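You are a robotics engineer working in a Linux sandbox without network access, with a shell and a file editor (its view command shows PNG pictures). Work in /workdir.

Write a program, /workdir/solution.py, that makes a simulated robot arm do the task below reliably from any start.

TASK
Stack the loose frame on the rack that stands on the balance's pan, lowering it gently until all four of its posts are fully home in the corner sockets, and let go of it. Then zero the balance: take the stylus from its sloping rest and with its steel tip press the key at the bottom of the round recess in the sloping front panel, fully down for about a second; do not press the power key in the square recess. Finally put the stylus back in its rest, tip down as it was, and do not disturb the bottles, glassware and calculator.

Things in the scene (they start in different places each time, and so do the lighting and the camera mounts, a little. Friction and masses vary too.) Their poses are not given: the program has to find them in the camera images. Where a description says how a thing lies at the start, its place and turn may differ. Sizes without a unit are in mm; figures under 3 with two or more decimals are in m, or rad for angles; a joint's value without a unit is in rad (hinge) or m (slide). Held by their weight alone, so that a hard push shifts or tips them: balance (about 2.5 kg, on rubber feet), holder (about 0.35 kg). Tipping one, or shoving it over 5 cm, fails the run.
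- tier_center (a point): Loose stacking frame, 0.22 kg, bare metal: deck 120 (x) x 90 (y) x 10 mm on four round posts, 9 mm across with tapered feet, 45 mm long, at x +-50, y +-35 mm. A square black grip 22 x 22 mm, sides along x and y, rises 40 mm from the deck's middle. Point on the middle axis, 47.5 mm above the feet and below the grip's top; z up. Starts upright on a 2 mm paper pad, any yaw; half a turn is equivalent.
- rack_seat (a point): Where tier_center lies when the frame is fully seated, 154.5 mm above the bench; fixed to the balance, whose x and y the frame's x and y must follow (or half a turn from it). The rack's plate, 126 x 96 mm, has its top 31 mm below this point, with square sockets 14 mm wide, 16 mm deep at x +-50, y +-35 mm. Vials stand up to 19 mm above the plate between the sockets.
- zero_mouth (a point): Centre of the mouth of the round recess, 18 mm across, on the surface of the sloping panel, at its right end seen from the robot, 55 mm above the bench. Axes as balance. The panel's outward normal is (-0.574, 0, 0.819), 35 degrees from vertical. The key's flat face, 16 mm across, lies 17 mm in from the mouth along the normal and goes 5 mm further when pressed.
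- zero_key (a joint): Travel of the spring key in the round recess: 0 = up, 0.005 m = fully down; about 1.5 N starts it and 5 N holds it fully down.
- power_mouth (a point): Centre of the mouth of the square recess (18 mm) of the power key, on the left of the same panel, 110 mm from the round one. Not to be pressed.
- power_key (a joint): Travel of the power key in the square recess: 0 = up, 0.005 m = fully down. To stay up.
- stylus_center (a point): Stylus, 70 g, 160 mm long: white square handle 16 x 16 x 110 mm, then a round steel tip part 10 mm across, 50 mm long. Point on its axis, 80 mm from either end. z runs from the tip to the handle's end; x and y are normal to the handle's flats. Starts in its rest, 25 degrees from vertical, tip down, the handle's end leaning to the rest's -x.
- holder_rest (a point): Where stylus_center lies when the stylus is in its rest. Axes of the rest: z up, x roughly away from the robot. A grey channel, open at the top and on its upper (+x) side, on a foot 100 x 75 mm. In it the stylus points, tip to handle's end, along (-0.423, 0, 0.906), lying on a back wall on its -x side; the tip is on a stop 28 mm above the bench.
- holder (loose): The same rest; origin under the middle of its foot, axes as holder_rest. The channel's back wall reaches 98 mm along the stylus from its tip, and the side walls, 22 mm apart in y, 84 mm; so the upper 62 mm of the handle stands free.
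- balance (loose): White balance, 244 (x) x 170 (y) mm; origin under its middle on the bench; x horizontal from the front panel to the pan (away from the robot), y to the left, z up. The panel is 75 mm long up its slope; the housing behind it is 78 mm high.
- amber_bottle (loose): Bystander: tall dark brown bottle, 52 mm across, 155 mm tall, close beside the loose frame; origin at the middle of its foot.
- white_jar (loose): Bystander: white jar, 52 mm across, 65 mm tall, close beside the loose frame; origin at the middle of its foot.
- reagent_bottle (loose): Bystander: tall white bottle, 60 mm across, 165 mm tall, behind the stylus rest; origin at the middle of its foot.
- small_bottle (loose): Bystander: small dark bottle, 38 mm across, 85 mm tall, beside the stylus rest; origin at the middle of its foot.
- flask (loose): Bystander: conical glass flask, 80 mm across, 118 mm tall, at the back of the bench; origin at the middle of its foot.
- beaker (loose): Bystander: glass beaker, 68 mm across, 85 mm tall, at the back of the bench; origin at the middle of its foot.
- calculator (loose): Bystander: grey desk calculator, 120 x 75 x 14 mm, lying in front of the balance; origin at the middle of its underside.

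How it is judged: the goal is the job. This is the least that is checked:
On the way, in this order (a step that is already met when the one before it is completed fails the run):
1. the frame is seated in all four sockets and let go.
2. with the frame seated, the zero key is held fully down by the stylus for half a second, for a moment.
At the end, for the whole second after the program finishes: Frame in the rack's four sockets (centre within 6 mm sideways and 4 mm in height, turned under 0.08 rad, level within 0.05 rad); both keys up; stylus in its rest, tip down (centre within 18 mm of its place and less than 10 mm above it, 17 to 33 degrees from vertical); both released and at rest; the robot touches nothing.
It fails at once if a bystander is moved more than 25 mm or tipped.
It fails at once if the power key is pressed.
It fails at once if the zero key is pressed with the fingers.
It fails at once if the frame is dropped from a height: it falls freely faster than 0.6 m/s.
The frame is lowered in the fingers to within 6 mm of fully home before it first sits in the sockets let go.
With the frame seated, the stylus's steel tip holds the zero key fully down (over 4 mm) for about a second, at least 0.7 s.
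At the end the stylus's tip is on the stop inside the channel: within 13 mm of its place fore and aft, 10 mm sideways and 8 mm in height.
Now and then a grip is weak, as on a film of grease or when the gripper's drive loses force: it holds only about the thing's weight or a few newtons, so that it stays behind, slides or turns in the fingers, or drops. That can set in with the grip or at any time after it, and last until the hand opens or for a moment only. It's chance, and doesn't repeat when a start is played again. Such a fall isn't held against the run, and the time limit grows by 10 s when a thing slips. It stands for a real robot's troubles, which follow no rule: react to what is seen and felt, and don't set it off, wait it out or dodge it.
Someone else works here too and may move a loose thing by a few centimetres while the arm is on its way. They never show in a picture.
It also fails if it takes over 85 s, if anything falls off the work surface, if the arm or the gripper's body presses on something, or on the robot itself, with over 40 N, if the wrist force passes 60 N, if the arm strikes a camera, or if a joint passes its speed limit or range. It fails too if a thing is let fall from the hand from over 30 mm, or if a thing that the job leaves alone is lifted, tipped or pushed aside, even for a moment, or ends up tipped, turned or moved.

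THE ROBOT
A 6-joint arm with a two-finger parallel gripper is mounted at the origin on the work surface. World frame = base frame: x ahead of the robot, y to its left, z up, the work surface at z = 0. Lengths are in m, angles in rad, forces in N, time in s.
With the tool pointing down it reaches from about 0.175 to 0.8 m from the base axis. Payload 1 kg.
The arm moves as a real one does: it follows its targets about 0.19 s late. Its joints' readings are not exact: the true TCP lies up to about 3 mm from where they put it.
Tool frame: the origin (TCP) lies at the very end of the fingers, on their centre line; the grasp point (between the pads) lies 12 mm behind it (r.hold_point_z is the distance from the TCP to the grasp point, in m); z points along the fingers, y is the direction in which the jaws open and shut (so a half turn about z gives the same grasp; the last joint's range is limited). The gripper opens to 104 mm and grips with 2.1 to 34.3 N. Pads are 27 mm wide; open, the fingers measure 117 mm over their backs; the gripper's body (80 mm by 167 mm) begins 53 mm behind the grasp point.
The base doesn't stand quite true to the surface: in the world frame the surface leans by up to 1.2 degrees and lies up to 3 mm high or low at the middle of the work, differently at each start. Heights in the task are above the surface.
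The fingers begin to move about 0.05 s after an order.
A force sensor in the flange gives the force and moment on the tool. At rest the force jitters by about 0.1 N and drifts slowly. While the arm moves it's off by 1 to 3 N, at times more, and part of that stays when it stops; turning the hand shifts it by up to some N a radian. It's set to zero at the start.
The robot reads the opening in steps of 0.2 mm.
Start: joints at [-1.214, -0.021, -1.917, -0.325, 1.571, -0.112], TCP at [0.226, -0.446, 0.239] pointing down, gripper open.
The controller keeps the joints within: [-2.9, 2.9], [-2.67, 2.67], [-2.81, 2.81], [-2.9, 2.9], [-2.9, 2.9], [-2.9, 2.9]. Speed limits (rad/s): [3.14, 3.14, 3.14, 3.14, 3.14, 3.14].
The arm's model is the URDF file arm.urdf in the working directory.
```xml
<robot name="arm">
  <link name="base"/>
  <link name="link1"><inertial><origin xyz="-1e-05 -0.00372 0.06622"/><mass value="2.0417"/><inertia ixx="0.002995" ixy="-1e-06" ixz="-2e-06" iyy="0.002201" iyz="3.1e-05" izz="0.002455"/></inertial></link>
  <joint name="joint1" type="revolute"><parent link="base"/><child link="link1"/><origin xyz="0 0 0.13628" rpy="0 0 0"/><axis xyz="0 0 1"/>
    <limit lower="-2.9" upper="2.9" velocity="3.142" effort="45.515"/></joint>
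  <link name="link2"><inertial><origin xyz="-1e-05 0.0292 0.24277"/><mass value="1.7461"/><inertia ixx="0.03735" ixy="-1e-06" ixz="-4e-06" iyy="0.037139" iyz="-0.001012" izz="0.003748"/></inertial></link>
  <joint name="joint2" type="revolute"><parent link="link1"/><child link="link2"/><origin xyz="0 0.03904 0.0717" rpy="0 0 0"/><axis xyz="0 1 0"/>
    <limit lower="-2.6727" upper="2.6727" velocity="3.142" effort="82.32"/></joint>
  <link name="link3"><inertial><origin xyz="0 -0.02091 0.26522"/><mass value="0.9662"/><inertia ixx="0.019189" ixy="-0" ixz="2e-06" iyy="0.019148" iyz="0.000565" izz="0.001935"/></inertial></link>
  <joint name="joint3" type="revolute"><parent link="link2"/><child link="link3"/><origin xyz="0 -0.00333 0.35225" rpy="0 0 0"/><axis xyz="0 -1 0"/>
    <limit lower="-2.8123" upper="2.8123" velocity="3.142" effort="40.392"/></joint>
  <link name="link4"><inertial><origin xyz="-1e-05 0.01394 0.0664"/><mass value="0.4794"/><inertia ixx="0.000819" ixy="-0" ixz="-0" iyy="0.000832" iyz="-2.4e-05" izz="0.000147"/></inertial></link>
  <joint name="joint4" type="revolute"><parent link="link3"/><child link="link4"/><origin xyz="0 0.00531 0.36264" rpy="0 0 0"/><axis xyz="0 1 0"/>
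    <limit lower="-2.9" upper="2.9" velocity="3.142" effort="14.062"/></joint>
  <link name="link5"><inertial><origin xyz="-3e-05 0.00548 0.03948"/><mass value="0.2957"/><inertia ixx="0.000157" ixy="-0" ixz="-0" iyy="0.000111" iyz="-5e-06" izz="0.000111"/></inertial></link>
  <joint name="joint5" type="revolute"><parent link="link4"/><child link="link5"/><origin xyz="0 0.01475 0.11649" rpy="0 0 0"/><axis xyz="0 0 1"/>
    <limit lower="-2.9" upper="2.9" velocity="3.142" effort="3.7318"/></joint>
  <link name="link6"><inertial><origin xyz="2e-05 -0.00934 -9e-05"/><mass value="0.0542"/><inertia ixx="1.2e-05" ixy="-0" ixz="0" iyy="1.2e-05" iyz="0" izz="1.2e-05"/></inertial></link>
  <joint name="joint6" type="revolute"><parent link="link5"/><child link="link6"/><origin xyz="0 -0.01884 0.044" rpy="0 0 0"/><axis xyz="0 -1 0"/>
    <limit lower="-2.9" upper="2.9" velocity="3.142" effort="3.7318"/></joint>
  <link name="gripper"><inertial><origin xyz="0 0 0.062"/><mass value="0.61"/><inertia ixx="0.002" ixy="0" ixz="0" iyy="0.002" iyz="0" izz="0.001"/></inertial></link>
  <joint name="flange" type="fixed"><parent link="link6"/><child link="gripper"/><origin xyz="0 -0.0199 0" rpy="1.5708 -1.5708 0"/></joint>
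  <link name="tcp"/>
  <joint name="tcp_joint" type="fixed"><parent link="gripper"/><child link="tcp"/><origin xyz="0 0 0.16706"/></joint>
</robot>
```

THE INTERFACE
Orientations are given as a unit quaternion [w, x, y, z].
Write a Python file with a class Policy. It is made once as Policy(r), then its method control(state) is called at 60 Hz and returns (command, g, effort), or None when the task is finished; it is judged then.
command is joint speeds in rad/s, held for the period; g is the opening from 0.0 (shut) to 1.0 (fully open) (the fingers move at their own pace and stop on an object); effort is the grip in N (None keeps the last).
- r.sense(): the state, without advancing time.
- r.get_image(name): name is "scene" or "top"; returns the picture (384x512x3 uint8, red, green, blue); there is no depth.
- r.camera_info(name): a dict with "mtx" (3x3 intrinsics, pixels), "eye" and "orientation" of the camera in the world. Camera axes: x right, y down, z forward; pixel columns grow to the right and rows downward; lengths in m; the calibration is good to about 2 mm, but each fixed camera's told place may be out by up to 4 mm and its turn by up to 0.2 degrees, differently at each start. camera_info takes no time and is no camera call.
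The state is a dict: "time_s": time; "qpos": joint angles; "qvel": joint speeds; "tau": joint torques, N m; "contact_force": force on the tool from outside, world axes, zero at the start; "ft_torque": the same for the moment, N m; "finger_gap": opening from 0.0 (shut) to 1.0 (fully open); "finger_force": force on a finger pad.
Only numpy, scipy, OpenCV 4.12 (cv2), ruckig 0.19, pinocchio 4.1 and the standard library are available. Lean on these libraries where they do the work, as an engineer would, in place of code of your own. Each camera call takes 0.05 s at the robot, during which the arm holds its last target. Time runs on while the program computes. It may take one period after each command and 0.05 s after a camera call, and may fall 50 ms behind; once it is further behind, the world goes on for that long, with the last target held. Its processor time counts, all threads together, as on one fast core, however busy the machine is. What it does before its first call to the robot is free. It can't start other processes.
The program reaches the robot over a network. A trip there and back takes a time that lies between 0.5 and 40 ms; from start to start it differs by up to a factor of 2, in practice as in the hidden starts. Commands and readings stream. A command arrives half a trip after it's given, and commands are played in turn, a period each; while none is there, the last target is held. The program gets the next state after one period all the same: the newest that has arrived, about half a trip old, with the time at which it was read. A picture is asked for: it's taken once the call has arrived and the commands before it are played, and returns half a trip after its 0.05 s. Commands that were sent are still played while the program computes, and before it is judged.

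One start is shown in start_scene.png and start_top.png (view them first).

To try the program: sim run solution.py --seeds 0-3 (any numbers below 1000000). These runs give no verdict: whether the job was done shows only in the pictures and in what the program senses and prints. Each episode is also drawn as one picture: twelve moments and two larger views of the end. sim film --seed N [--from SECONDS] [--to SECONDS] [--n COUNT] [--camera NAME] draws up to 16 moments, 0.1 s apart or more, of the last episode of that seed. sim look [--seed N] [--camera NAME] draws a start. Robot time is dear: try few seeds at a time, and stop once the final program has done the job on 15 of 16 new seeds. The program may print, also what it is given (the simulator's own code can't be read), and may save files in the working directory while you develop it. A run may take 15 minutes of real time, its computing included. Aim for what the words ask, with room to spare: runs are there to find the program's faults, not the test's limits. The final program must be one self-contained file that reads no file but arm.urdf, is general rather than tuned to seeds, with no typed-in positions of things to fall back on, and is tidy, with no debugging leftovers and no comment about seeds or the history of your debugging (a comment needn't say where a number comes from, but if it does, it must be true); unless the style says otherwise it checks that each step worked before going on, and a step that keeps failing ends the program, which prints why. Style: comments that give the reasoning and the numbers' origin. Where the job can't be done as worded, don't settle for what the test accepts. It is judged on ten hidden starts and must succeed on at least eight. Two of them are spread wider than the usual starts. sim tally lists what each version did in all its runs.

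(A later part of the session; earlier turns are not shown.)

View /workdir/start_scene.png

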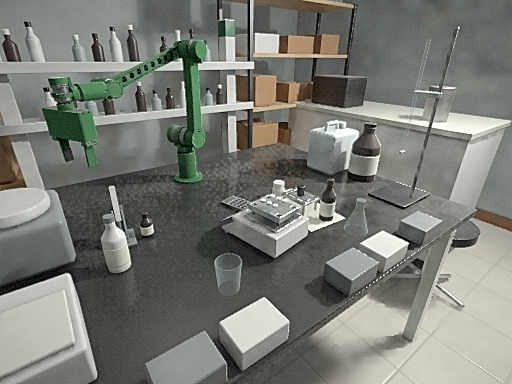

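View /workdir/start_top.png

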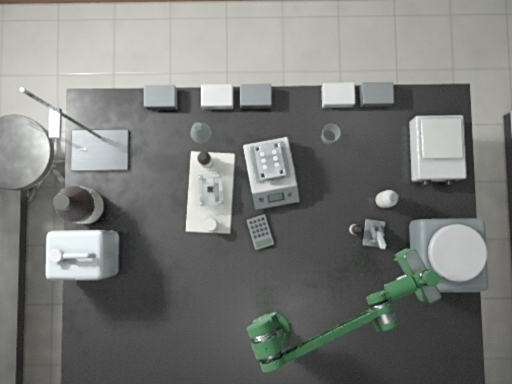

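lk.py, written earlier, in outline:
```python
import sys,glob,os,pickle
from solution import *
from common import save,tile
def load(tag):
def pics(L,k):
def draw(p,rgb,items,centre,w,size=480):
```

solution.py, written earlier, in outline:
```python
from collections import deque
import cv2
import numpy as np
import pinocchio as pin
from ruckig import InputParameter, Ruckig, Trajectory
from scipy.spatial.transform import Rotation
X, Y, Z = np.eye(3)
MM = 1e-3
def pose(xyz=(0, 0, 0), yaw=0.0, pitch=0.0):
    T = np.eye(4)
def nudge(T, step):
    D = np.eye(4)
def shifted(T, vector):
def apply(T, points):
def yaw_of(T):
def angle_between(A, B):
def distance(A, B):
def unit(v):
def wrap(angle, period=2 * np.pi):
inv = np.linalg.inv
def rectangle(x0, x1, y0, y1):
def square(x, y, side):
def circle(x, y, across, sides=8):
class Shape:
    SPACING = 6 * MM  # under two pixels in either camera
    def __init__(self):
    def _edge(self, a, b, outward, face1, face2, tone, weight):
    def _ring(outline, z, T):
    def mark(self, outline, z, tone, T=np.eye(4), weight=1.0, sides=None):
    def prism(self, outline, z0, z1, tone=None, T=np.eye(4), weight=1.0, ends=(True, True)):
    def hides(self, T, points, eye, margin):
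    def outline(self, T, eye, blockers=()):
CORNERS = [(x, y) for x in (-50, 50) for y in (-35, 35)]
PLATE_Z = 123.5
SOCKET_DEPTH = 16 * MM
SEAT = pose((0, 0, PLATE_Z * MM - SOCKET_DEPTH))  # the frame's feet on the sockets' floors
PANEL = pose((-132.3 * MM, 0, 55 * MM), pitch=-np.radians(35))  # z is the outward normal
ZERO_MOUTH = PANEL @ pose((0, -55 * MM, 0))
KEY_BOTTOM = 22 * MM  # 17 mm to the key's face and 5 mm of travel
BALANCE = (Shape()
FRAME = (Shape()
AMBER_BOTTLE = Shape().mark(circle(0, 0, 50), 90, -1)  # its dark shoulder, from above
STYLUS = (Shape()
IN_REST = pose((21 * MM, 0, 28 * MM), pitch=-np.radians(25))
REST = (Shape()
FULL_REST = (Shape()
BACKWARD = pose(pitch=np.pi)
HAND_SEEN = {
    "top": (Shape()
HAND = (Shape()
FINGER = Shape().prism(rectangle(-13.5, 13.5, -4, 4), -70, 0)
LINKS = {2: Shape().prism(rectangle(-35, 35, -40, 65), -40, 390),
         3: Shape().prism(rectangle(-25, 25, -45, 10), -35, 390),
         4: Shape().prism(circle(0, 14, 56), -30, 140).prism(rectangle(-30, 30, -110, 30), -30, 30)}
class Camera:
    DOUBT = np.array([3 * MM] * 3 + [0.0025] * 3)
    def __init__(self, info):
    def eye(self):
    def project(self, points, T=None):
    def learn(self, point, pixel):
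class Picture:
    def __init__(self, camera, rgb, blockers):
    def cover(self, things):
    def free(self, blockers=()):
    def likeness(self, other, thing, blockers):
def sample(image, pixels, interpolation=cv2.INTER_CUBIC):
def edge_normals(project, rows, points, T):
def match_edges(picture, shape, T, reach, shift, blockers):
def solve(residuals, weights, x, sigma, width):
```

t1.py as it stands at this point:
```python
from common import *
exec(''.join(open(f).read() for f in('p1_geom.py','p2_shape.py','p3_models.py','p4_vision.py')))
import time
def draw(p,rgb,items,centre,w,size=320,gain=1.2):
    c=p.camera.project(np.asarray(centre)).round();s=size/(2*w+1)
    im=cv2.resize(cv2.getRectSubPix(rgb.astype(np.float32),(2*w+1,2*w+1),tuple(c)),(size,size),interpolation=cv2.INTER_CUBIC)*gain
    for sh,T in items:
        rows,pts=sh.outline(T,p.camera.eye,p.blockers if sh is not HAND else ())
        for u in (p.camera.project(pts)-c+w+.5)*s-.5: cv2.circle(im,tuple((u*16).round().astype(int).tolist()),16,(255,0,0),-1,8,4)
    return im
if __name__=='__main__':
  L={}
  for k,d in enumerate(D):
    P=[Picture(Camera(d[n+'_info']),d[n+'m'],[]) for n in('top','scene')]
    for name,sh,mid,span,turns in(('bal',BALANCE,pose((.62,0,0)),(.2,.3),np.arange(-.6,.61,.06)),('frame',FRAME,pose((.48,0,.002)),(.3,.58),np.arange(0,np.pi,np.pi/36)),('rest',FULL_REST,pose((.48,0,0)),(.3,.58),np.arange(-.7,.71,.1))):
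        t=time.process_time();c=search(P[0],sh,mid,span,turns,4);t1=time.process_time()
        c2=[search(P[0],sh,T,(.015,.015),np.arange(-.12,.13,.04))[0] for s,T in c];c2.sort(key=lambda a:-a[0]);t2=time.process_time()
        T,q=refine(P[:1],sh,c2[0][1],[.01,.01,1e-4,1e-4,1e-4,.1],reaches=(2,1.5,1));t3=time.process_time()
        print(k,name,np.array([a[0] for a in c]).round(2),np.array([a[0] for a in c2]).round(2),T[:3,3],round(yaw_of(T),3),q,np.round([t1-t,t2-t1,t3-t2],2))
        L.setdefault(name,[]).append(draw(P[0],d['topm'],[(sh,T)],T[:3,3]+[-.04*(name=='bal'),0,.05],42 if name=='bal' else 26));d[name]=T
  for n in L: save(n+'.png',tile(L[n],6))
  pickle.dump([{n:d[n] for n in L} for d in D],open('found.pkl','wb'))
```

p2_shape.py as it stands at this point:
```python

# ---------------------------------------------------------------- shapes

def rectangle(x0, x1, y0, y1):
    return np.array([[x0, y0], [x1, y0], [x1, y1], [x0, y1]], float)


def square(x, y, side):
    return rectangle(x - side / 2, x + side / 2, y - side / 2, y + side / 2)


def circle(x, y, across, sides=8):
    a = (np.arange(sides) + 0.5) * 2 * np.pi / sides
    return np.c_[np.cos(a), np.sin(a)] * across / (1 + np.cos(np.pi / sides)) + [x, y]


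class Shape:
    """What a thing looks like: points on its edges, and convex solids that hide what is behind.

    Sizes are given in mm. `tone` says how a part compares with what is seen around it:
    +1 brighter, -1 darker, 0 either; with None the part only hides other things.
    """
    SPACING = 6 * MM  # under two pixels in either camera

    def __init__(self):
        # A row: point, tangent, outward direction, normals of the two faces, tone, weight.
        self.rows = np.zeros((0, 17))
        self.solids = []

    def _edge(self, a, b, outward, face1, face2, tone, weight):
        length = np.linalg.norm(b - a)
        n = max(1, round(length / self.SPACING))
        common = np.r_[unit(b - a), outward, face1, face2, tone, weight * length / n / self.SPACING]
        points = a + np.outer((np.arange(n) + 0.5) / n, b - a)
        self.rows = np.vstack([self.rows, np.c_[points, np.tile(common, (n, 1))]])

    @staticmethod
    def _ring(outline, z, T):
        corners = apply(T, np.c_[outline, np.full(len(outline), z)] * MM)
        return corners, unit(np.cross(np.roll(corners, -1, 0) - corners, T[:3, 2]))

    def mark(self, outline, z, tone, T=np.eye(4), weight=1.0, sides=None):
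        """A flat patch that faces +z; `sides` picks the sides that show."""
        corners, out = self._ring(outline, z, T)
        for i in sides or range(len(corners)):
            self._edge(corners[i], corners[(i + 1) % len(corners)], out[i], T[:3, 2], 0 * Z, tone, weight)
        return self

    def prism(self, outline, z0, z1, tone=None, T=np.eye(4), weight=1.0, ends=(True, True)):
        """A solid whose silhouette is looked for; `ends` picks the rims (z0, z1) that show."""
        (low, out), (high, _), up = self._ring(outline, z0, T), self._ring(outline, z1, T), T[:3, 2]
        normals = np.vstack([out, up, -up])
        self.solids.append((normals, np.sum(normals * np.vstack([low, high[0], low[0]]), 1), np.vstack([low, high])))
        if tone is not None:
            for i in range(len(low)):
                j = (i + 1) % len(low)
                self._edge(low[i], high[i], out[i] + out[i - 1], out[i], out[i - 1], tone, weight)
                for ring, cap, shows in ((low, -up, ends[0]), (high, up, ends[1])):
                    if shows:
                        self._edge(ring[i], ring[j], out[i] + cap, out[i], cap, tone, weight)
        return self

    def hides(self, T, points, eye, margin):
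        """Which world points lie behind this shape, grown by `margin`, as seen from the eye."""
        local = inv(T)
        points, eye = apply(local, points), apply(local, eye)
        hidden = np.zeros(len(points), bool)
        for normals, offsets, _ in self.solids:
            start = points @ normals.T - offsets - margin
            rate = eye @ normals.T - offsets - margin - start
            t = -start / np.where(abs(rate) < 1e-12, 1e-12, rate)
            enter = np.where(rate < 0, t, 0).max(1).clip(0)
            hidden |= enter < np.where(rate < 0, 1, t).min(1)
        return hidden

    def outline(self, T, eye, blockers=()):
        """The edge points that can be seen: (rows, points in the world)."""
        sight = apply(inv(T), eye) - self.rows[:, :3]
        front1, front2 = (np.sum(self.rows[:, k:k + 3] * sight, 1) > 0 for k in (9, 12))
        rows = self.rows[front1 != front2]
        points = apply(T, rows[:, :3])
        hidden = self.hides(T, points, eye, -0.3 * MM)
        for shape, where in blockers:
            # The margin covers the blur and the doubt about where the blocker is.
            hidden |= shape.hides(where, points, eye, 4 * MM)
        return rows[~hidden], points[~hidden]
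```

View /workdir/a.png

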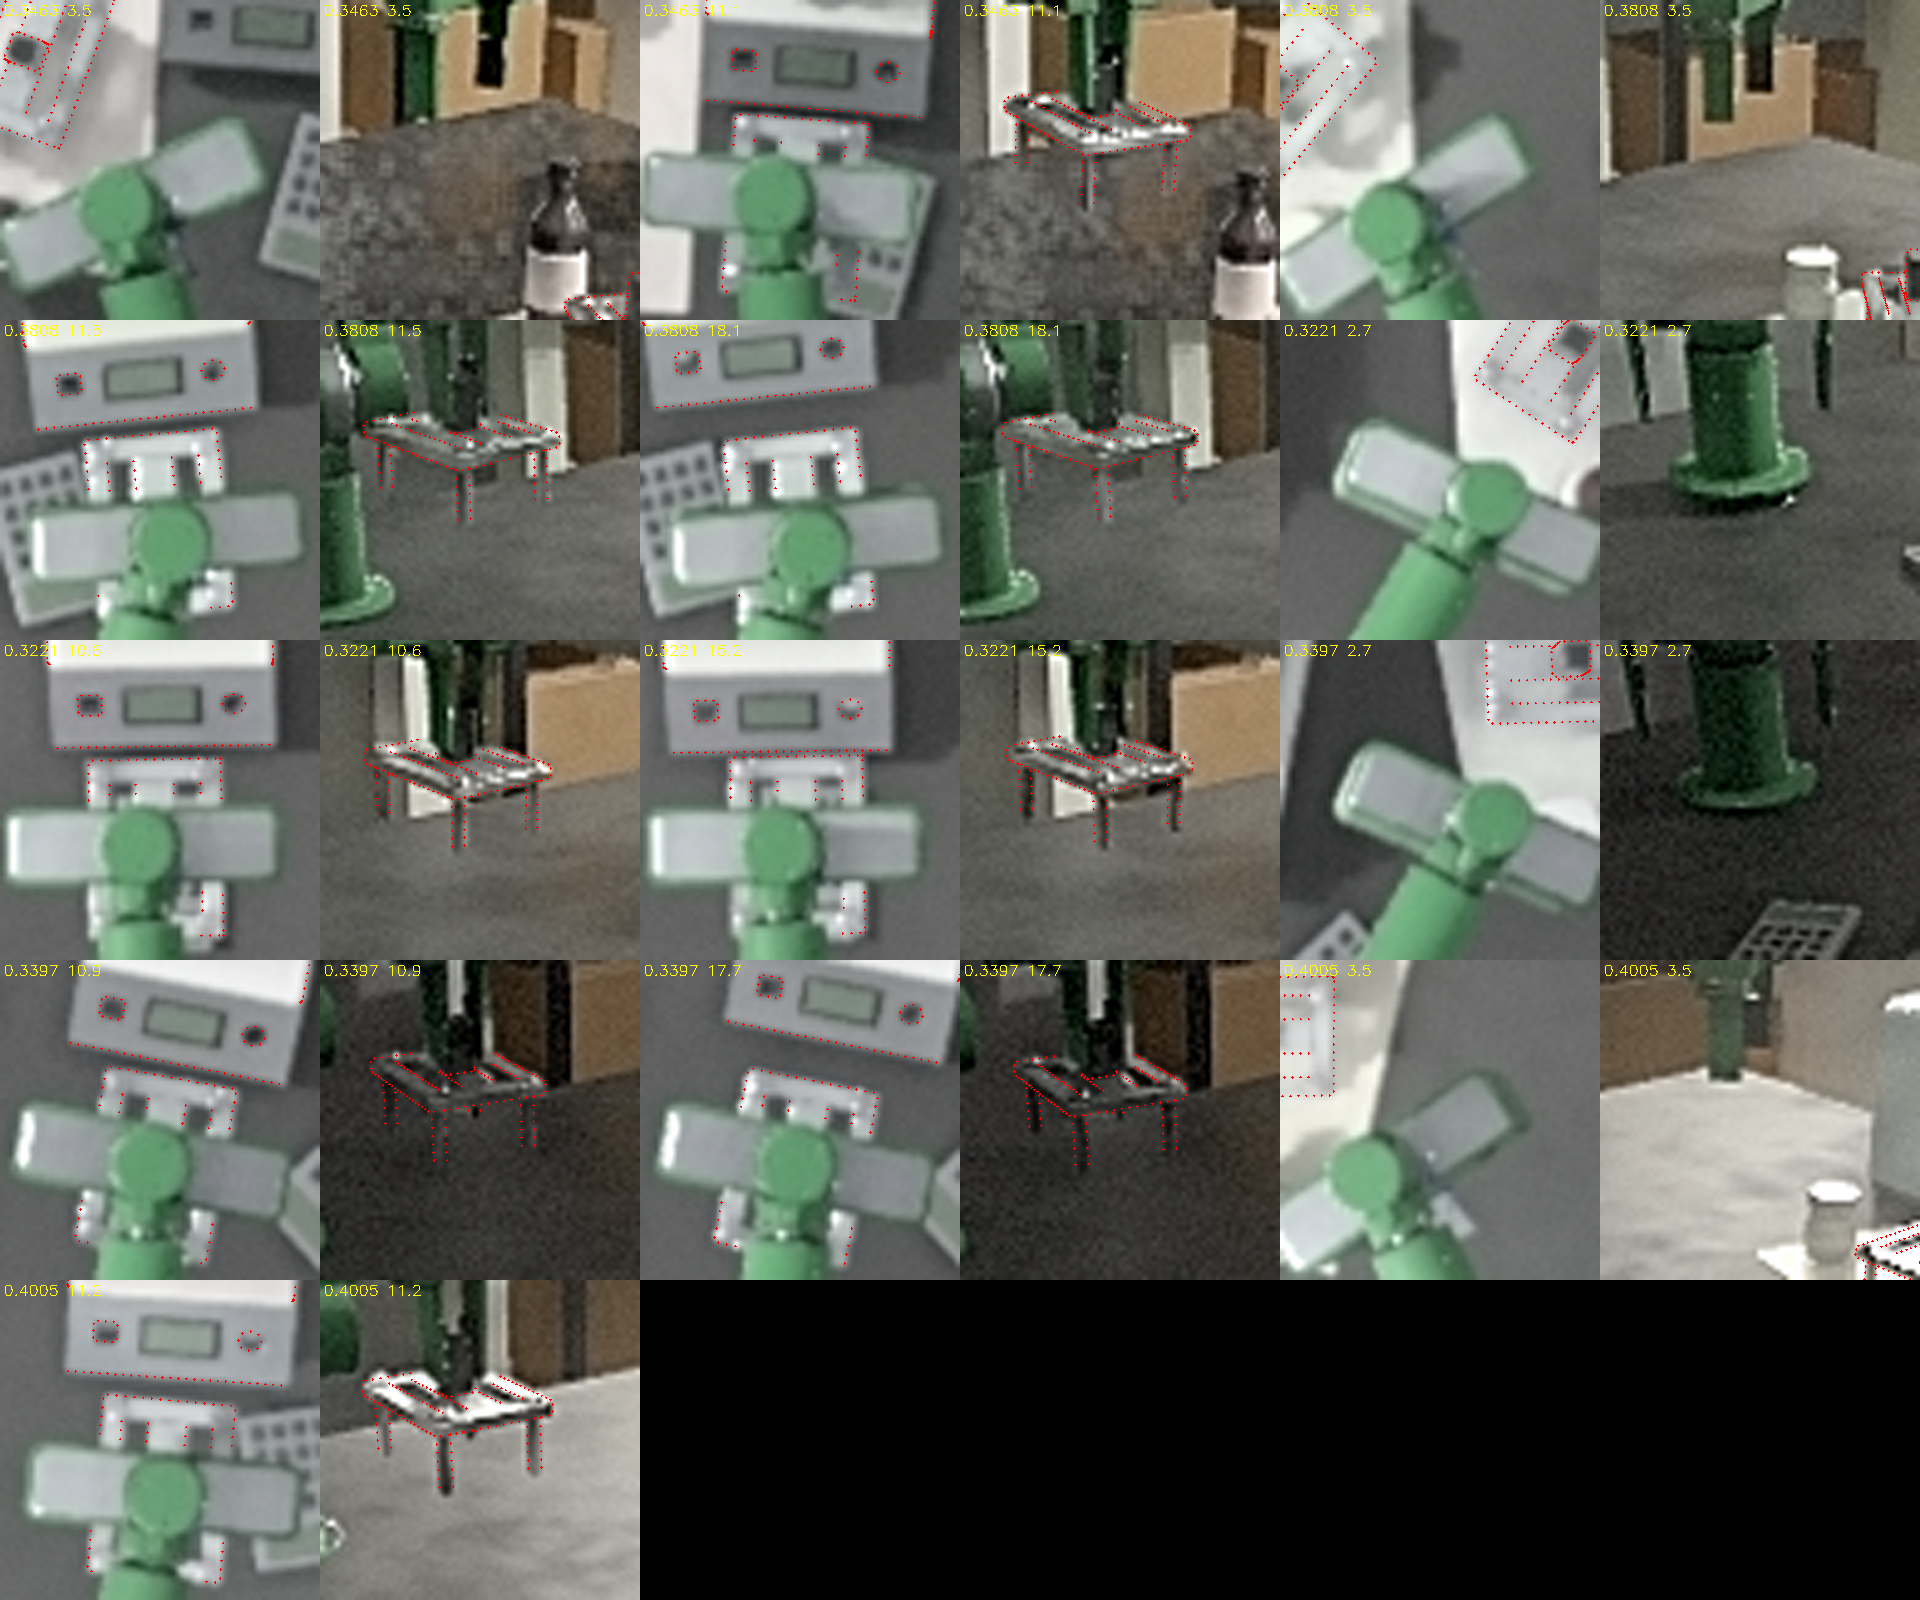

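```bash
cd /workdir; cat > ed.py <<'E'
def sub(f,a,b):
    s=open(f).read();assert a in s,(f,a);open(f,'w').write(s.replace(a,b))
def between(f,a,b,new):
    s=open(f).read();i=s.index(a);j=s.index(b,i) if b else len(s);open(f,'w').write(s[:i]+new+s[j:])
E
python3 - <<'E'
from ed import *
f='p2_shape.py'
sub(f,'''    def __init__(self):
        # A row''','''    def __init__(self, creases=False):
        self.creases = creases  # whether edges between two visible faces show too
        # A row''')
sub(f,'''        rows = self.rows[front1 != front2]
''','''        rows = self.rows.copy()
        rows[front1 & front2, 15] = 0
        rows = rows[front1 | front2 if self.creases else front1 != front2]
''')
E
cat > t6.py <<'E'
from lk import *
import solution,time,re
exec(open('p2_shape.py').read())
ST=(Shape(True).prism(square(0, 0, 16), 50, 160, 1,ends=(False,False)).prism(square(0,0,16),50,50.5,1,weight=3,ends=(True,False)))
ST=Shape(True).prism(square(0, 0, 16), 50, 160, 1)
ST.rows[abs(ST.rows[:,5])<.5,16]*=3
TIP=Shape().prism(circle(0, 0, 10), 0, 50, 0, weight=0.6, ends=(True, False))
def grad(p,bg):
    g=lambda im:np.dstack([cv2.Sobel(im,cv2.CV_32F,k,1-k,ksize=1)/2 for k in(1,0)])
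    a=g(p.grey);d=a-g(bg.grey);na,nd=np.linalg.norm(a,axis=2),np.linalg.norm(d,axis=2)
    n=np.minimum(na,nd);return a*(n/(n+10)/(na+1e-3))[...,None]
def ag(p,G,shape,T,poses):
    rows,points=shape.outline(T,p.camera.eye,p.blockers)
    if not len(rows): return np.zeros(len(poses))
    _,n,al=edge_normals(p.camera.project,rows,points,T)
    px=p.camera.project(rows[:, :3] @ poses[:, :3, :3].transpose(0, 2, 1) + poses[:, None, :3, 3])
    g=sample(G,px,cv2.INTER_LINEAR);ac=-(g*n).sum(2);lo=g[...,0]*n[:,1]-g[...,1]*n[:,0]
    v=np.where(rows[:,15]==0,abs(ac),np.maximum(rows[:,15]*ac,-.3*rows[:,15]*ac))-.7*abs(lo)-.1
    return v@(rows[:,16]*np.linalg.norm(al,axis=1)*6)
def cases(name):
    for f in sorted(glob.glob('logs/*.pkl')):
        L=pickle.load(open(f,'rb'));bg=pics(L,0)
        for ft in L['fits']:
            if ft[1][0]==name and len(ft[1])==2:
                yield f[5:11],L,ft,bg,pics(L,ft[0])
if __name__=='__main__':
  for name,shapes,H in(('STYLUS',[ST,TIP],inv(STYLUS_GRASP)),('FRAME',[FRAME],inv(FRAME_GRASP))):
   for tag,L,ft,bg,P in cases(name):
    t=time.time();tool=A.tool;pads=tool@pose((0,0,-.0115));T=tool@(H if name=='STYLUS' else L['looks'][ft[0]]['held']);G=[grad(p,b) for p,b in zip(P,bg)]
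    xs,zs,ts=np.arange(-9,10,1.5),np.arange(-15,34,1.5),np.arange(-.5,.51,.025)
    sl=np.array([pose((x*MM,0,z*MM)) for x in xs for z in zs]);S=[]
    for tu in ts:
        m=pose(pitch=tu)@inv(pads)@T;S.append(sum(ag(p,g,sh,pads@m,pads@sl@m) for p,g in zip(P,G) for sh in shapes))
    S=np.array(S).reshape(len(ts),len(xs),len(zs));i=np.unravel_index(S.argmax(),S.shape)
    near=S[19:22,4:9,8:13];j=np.unravel_index(near.argmax(),near.shape);far=S.copy();far[17:24,:,6:15]=-9
    print(name,tag,'%.0f'%L['looks'][ft[0]]['st']['time_s'],ft[1][1],'best %.1f turn %.3f x %.1f z %.1f'%(S.max(),ts[i[0]],xs[i[1]],zs[i[2]]),'near %.1f'%near.max(),'far %.1f'%far.max(),'%.2f'%(time.time()-t))
E
python3 t6.py
```

```text
STYLUS 0.3165 28 BALANCE best 55.6 turn -0.025 x 0.0 z -3.0 near 55.6 far 54.3 0.16
STYLUS 0.3165 36 REST best 27.1 turn -0.050 x 1.5 z -3.0 near 26.8 far 25.3 0.14
STYLUS 0.3221 32 BALANCE best 48.4 turn 0.125 x -7.5 z 1.5 near 41.6 far 48.4 0.17
STYLUS 0.3221 37 BALANCE best 40.5 turn 0.100 x -6.0 z 3.0 near 39.1 far 40.5 0.15
STYLUS 0.3221 41 BALANCE best 30.9 turn 0.100 x -4.5 z 1.5 near 22.8 far 30.9 0.15
STYLUS 0.3221 45 BALANCE best 28.3 turn 0.150 x -4.5 z 3.0 near 24.0 far 28.3 0.13
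STYLUS 0.3221 52 BALANCE best 18.2 turn 0.025 x 0.0 z -4.5 near 17.8 far 16.5 0.13
STYLUS 0.3397 35 BALANCE best 60.1 turn 0.100 x -6.0 z 3.0 near 59.5 far 60.1 0.17
STYLUS 0.3397 44 REST best 17.1 turn -0.050 x 3.0 z -1.5 near 16.6 far 15.0 0.15
STYLUS 0.3463 28 BALANCE best 63.8 turn 0.100 x -6.0 z 3.0 near 61.0 far 63.8 0.17
STYLUS 0.3463 37 REST best 54.9 turn 0.100 x -6.0 z 3.0 near 52.3 far 54.9 0.15
STYLUS 0.3524 40 BALANCE best 66.9 turn 0.000 x -1.5 z -3.0 near 66.9 far 65.6 0.17
STYLUS 0.3524 51 REST best 50.5 turn 0.100 x -4.5 z 1.5 near 43.4 far 50.5 0.16
STYLUS 0.3596 28 BALANCE best 51.1 turn 0.125 x -6.0 z 1.5 near 48.0 far 51.1 0.17
STYLUS 0.3596 31 BALANCE best 42.7 turn -0.075 x -4.5 z -1.5 near 36.2 far 42.2 0.17
STYLUS 0.3596 39 REST best 15.3 turn 0.100 x -7.5 z 3.0 near 8.7 far 15.3 0.15
STYLUS 0.3680 28 BALANCE best 65.5 turn 0.025 x -6.0 z 3.0 near 64.5 far 65.2 0.17
STYLUS 0.3680 36 REST best 51.5 turn 0.025 x -4.5 z 3.0 near 49.0 far 47.7 0.16
STYLUS 0.3808 41 BALANCE best 47.8 turn 0.100 x -4.5 z 3.0 near 47.8 far 47.8 0.17
STYLUS 0.3808 49 BALANCE best 52.3 turn 0.100 x -9.0 z -4.5 near 26.5 far 52.3 0.18
STYLUS 0.3808 57 REST best 33.2 turn -0.150 x -9.0 z -9.0 near 10.7 far 33.2 0.16
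STYLUS 0.4005 28 BALANCE best 29.8 turn 0.000 x 3.0 z -3.0 near 29.8 far 29.2 0.18
STYLUS 0.4005 36 BALANCE best 5.9 turn -0.375 x 9.0 z -4.5 near 3.7 far 5.9 0.13
STYLUS 0.4005 36 BALANCE best 6.7 turn -0.375 x 9.0 z -4.5 near 3.8 far 6.7 0.14
STYLUS 0.4005 36 BALANCE best 8.7 turn -0.375 x 9.0 z -4.5 near 3.8 far 8.7 0.14
STYLUS 0.4005 37 BALANCE best 7.3 turn -0.375 x 9.0 z -4.5 near 3.7 far 7.3 0.13
FRAME 0.3165 11 BALANCE best 89.7 turn -0.025 x -1.5 z 3.0 near 89.7 far 74.5 0.26
FRAME 0.3221 11 BALANCE best 91.7 turn -0.025 x -1.5 z 4.5 near 84.3 far 88.1 0.28
FRAME 0.3221 15 BALANCE best 93.4 turn 0.025 x 0.0 z 0.0 near 93.4 far 83.5 0.28
FRAME 0.3397 11 BALANCE best 63.2 turn 0.025 x -3.0 z 3.0 near 63.2 far 61.8 0.27
FRAME 0.3397 18 BALANCE best 79.2 turn 0.050 x -1.5 z 1.5 near 75.9 far 77.2 0.28
FRAME 0.3463 11 BALANCE best 82.6 turn -0.025 x -4.5 z 3.0 near 79.8 far 73.0 0.28
FRAME 0.3524 22 BALANCE best 86.7 turn -0.025 x -1.5 z 3.0 near 86.7 far 79.5 0.28
FRAME 0.3596 11 BALANCE best 88.2 turn -0.025 x -1.5 z 1.5 near 88.2 far 76.8 0.26
FRAME 0.3680 11 BALANCE best 100.6 turn 0.000 x 0.0 z 3.0 near 100.6 far 84.6 0.28
FRAME 0.3808 12 BALANCE best 86.8 turn -0.025 x 1.5 z 0.0 near 86.8 far 79.3 0.28
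FRAME 0.3808 18 BALANCE best 90.3 turn 0.000 x -1.5 z 0.0 near 90.3 far 83.5 0.29
FRAME 0.4005 11 BALANCE best 108.5 turn 0.000 x -4.5 z 3.0 near 108.0 far 97.4 0.29
```

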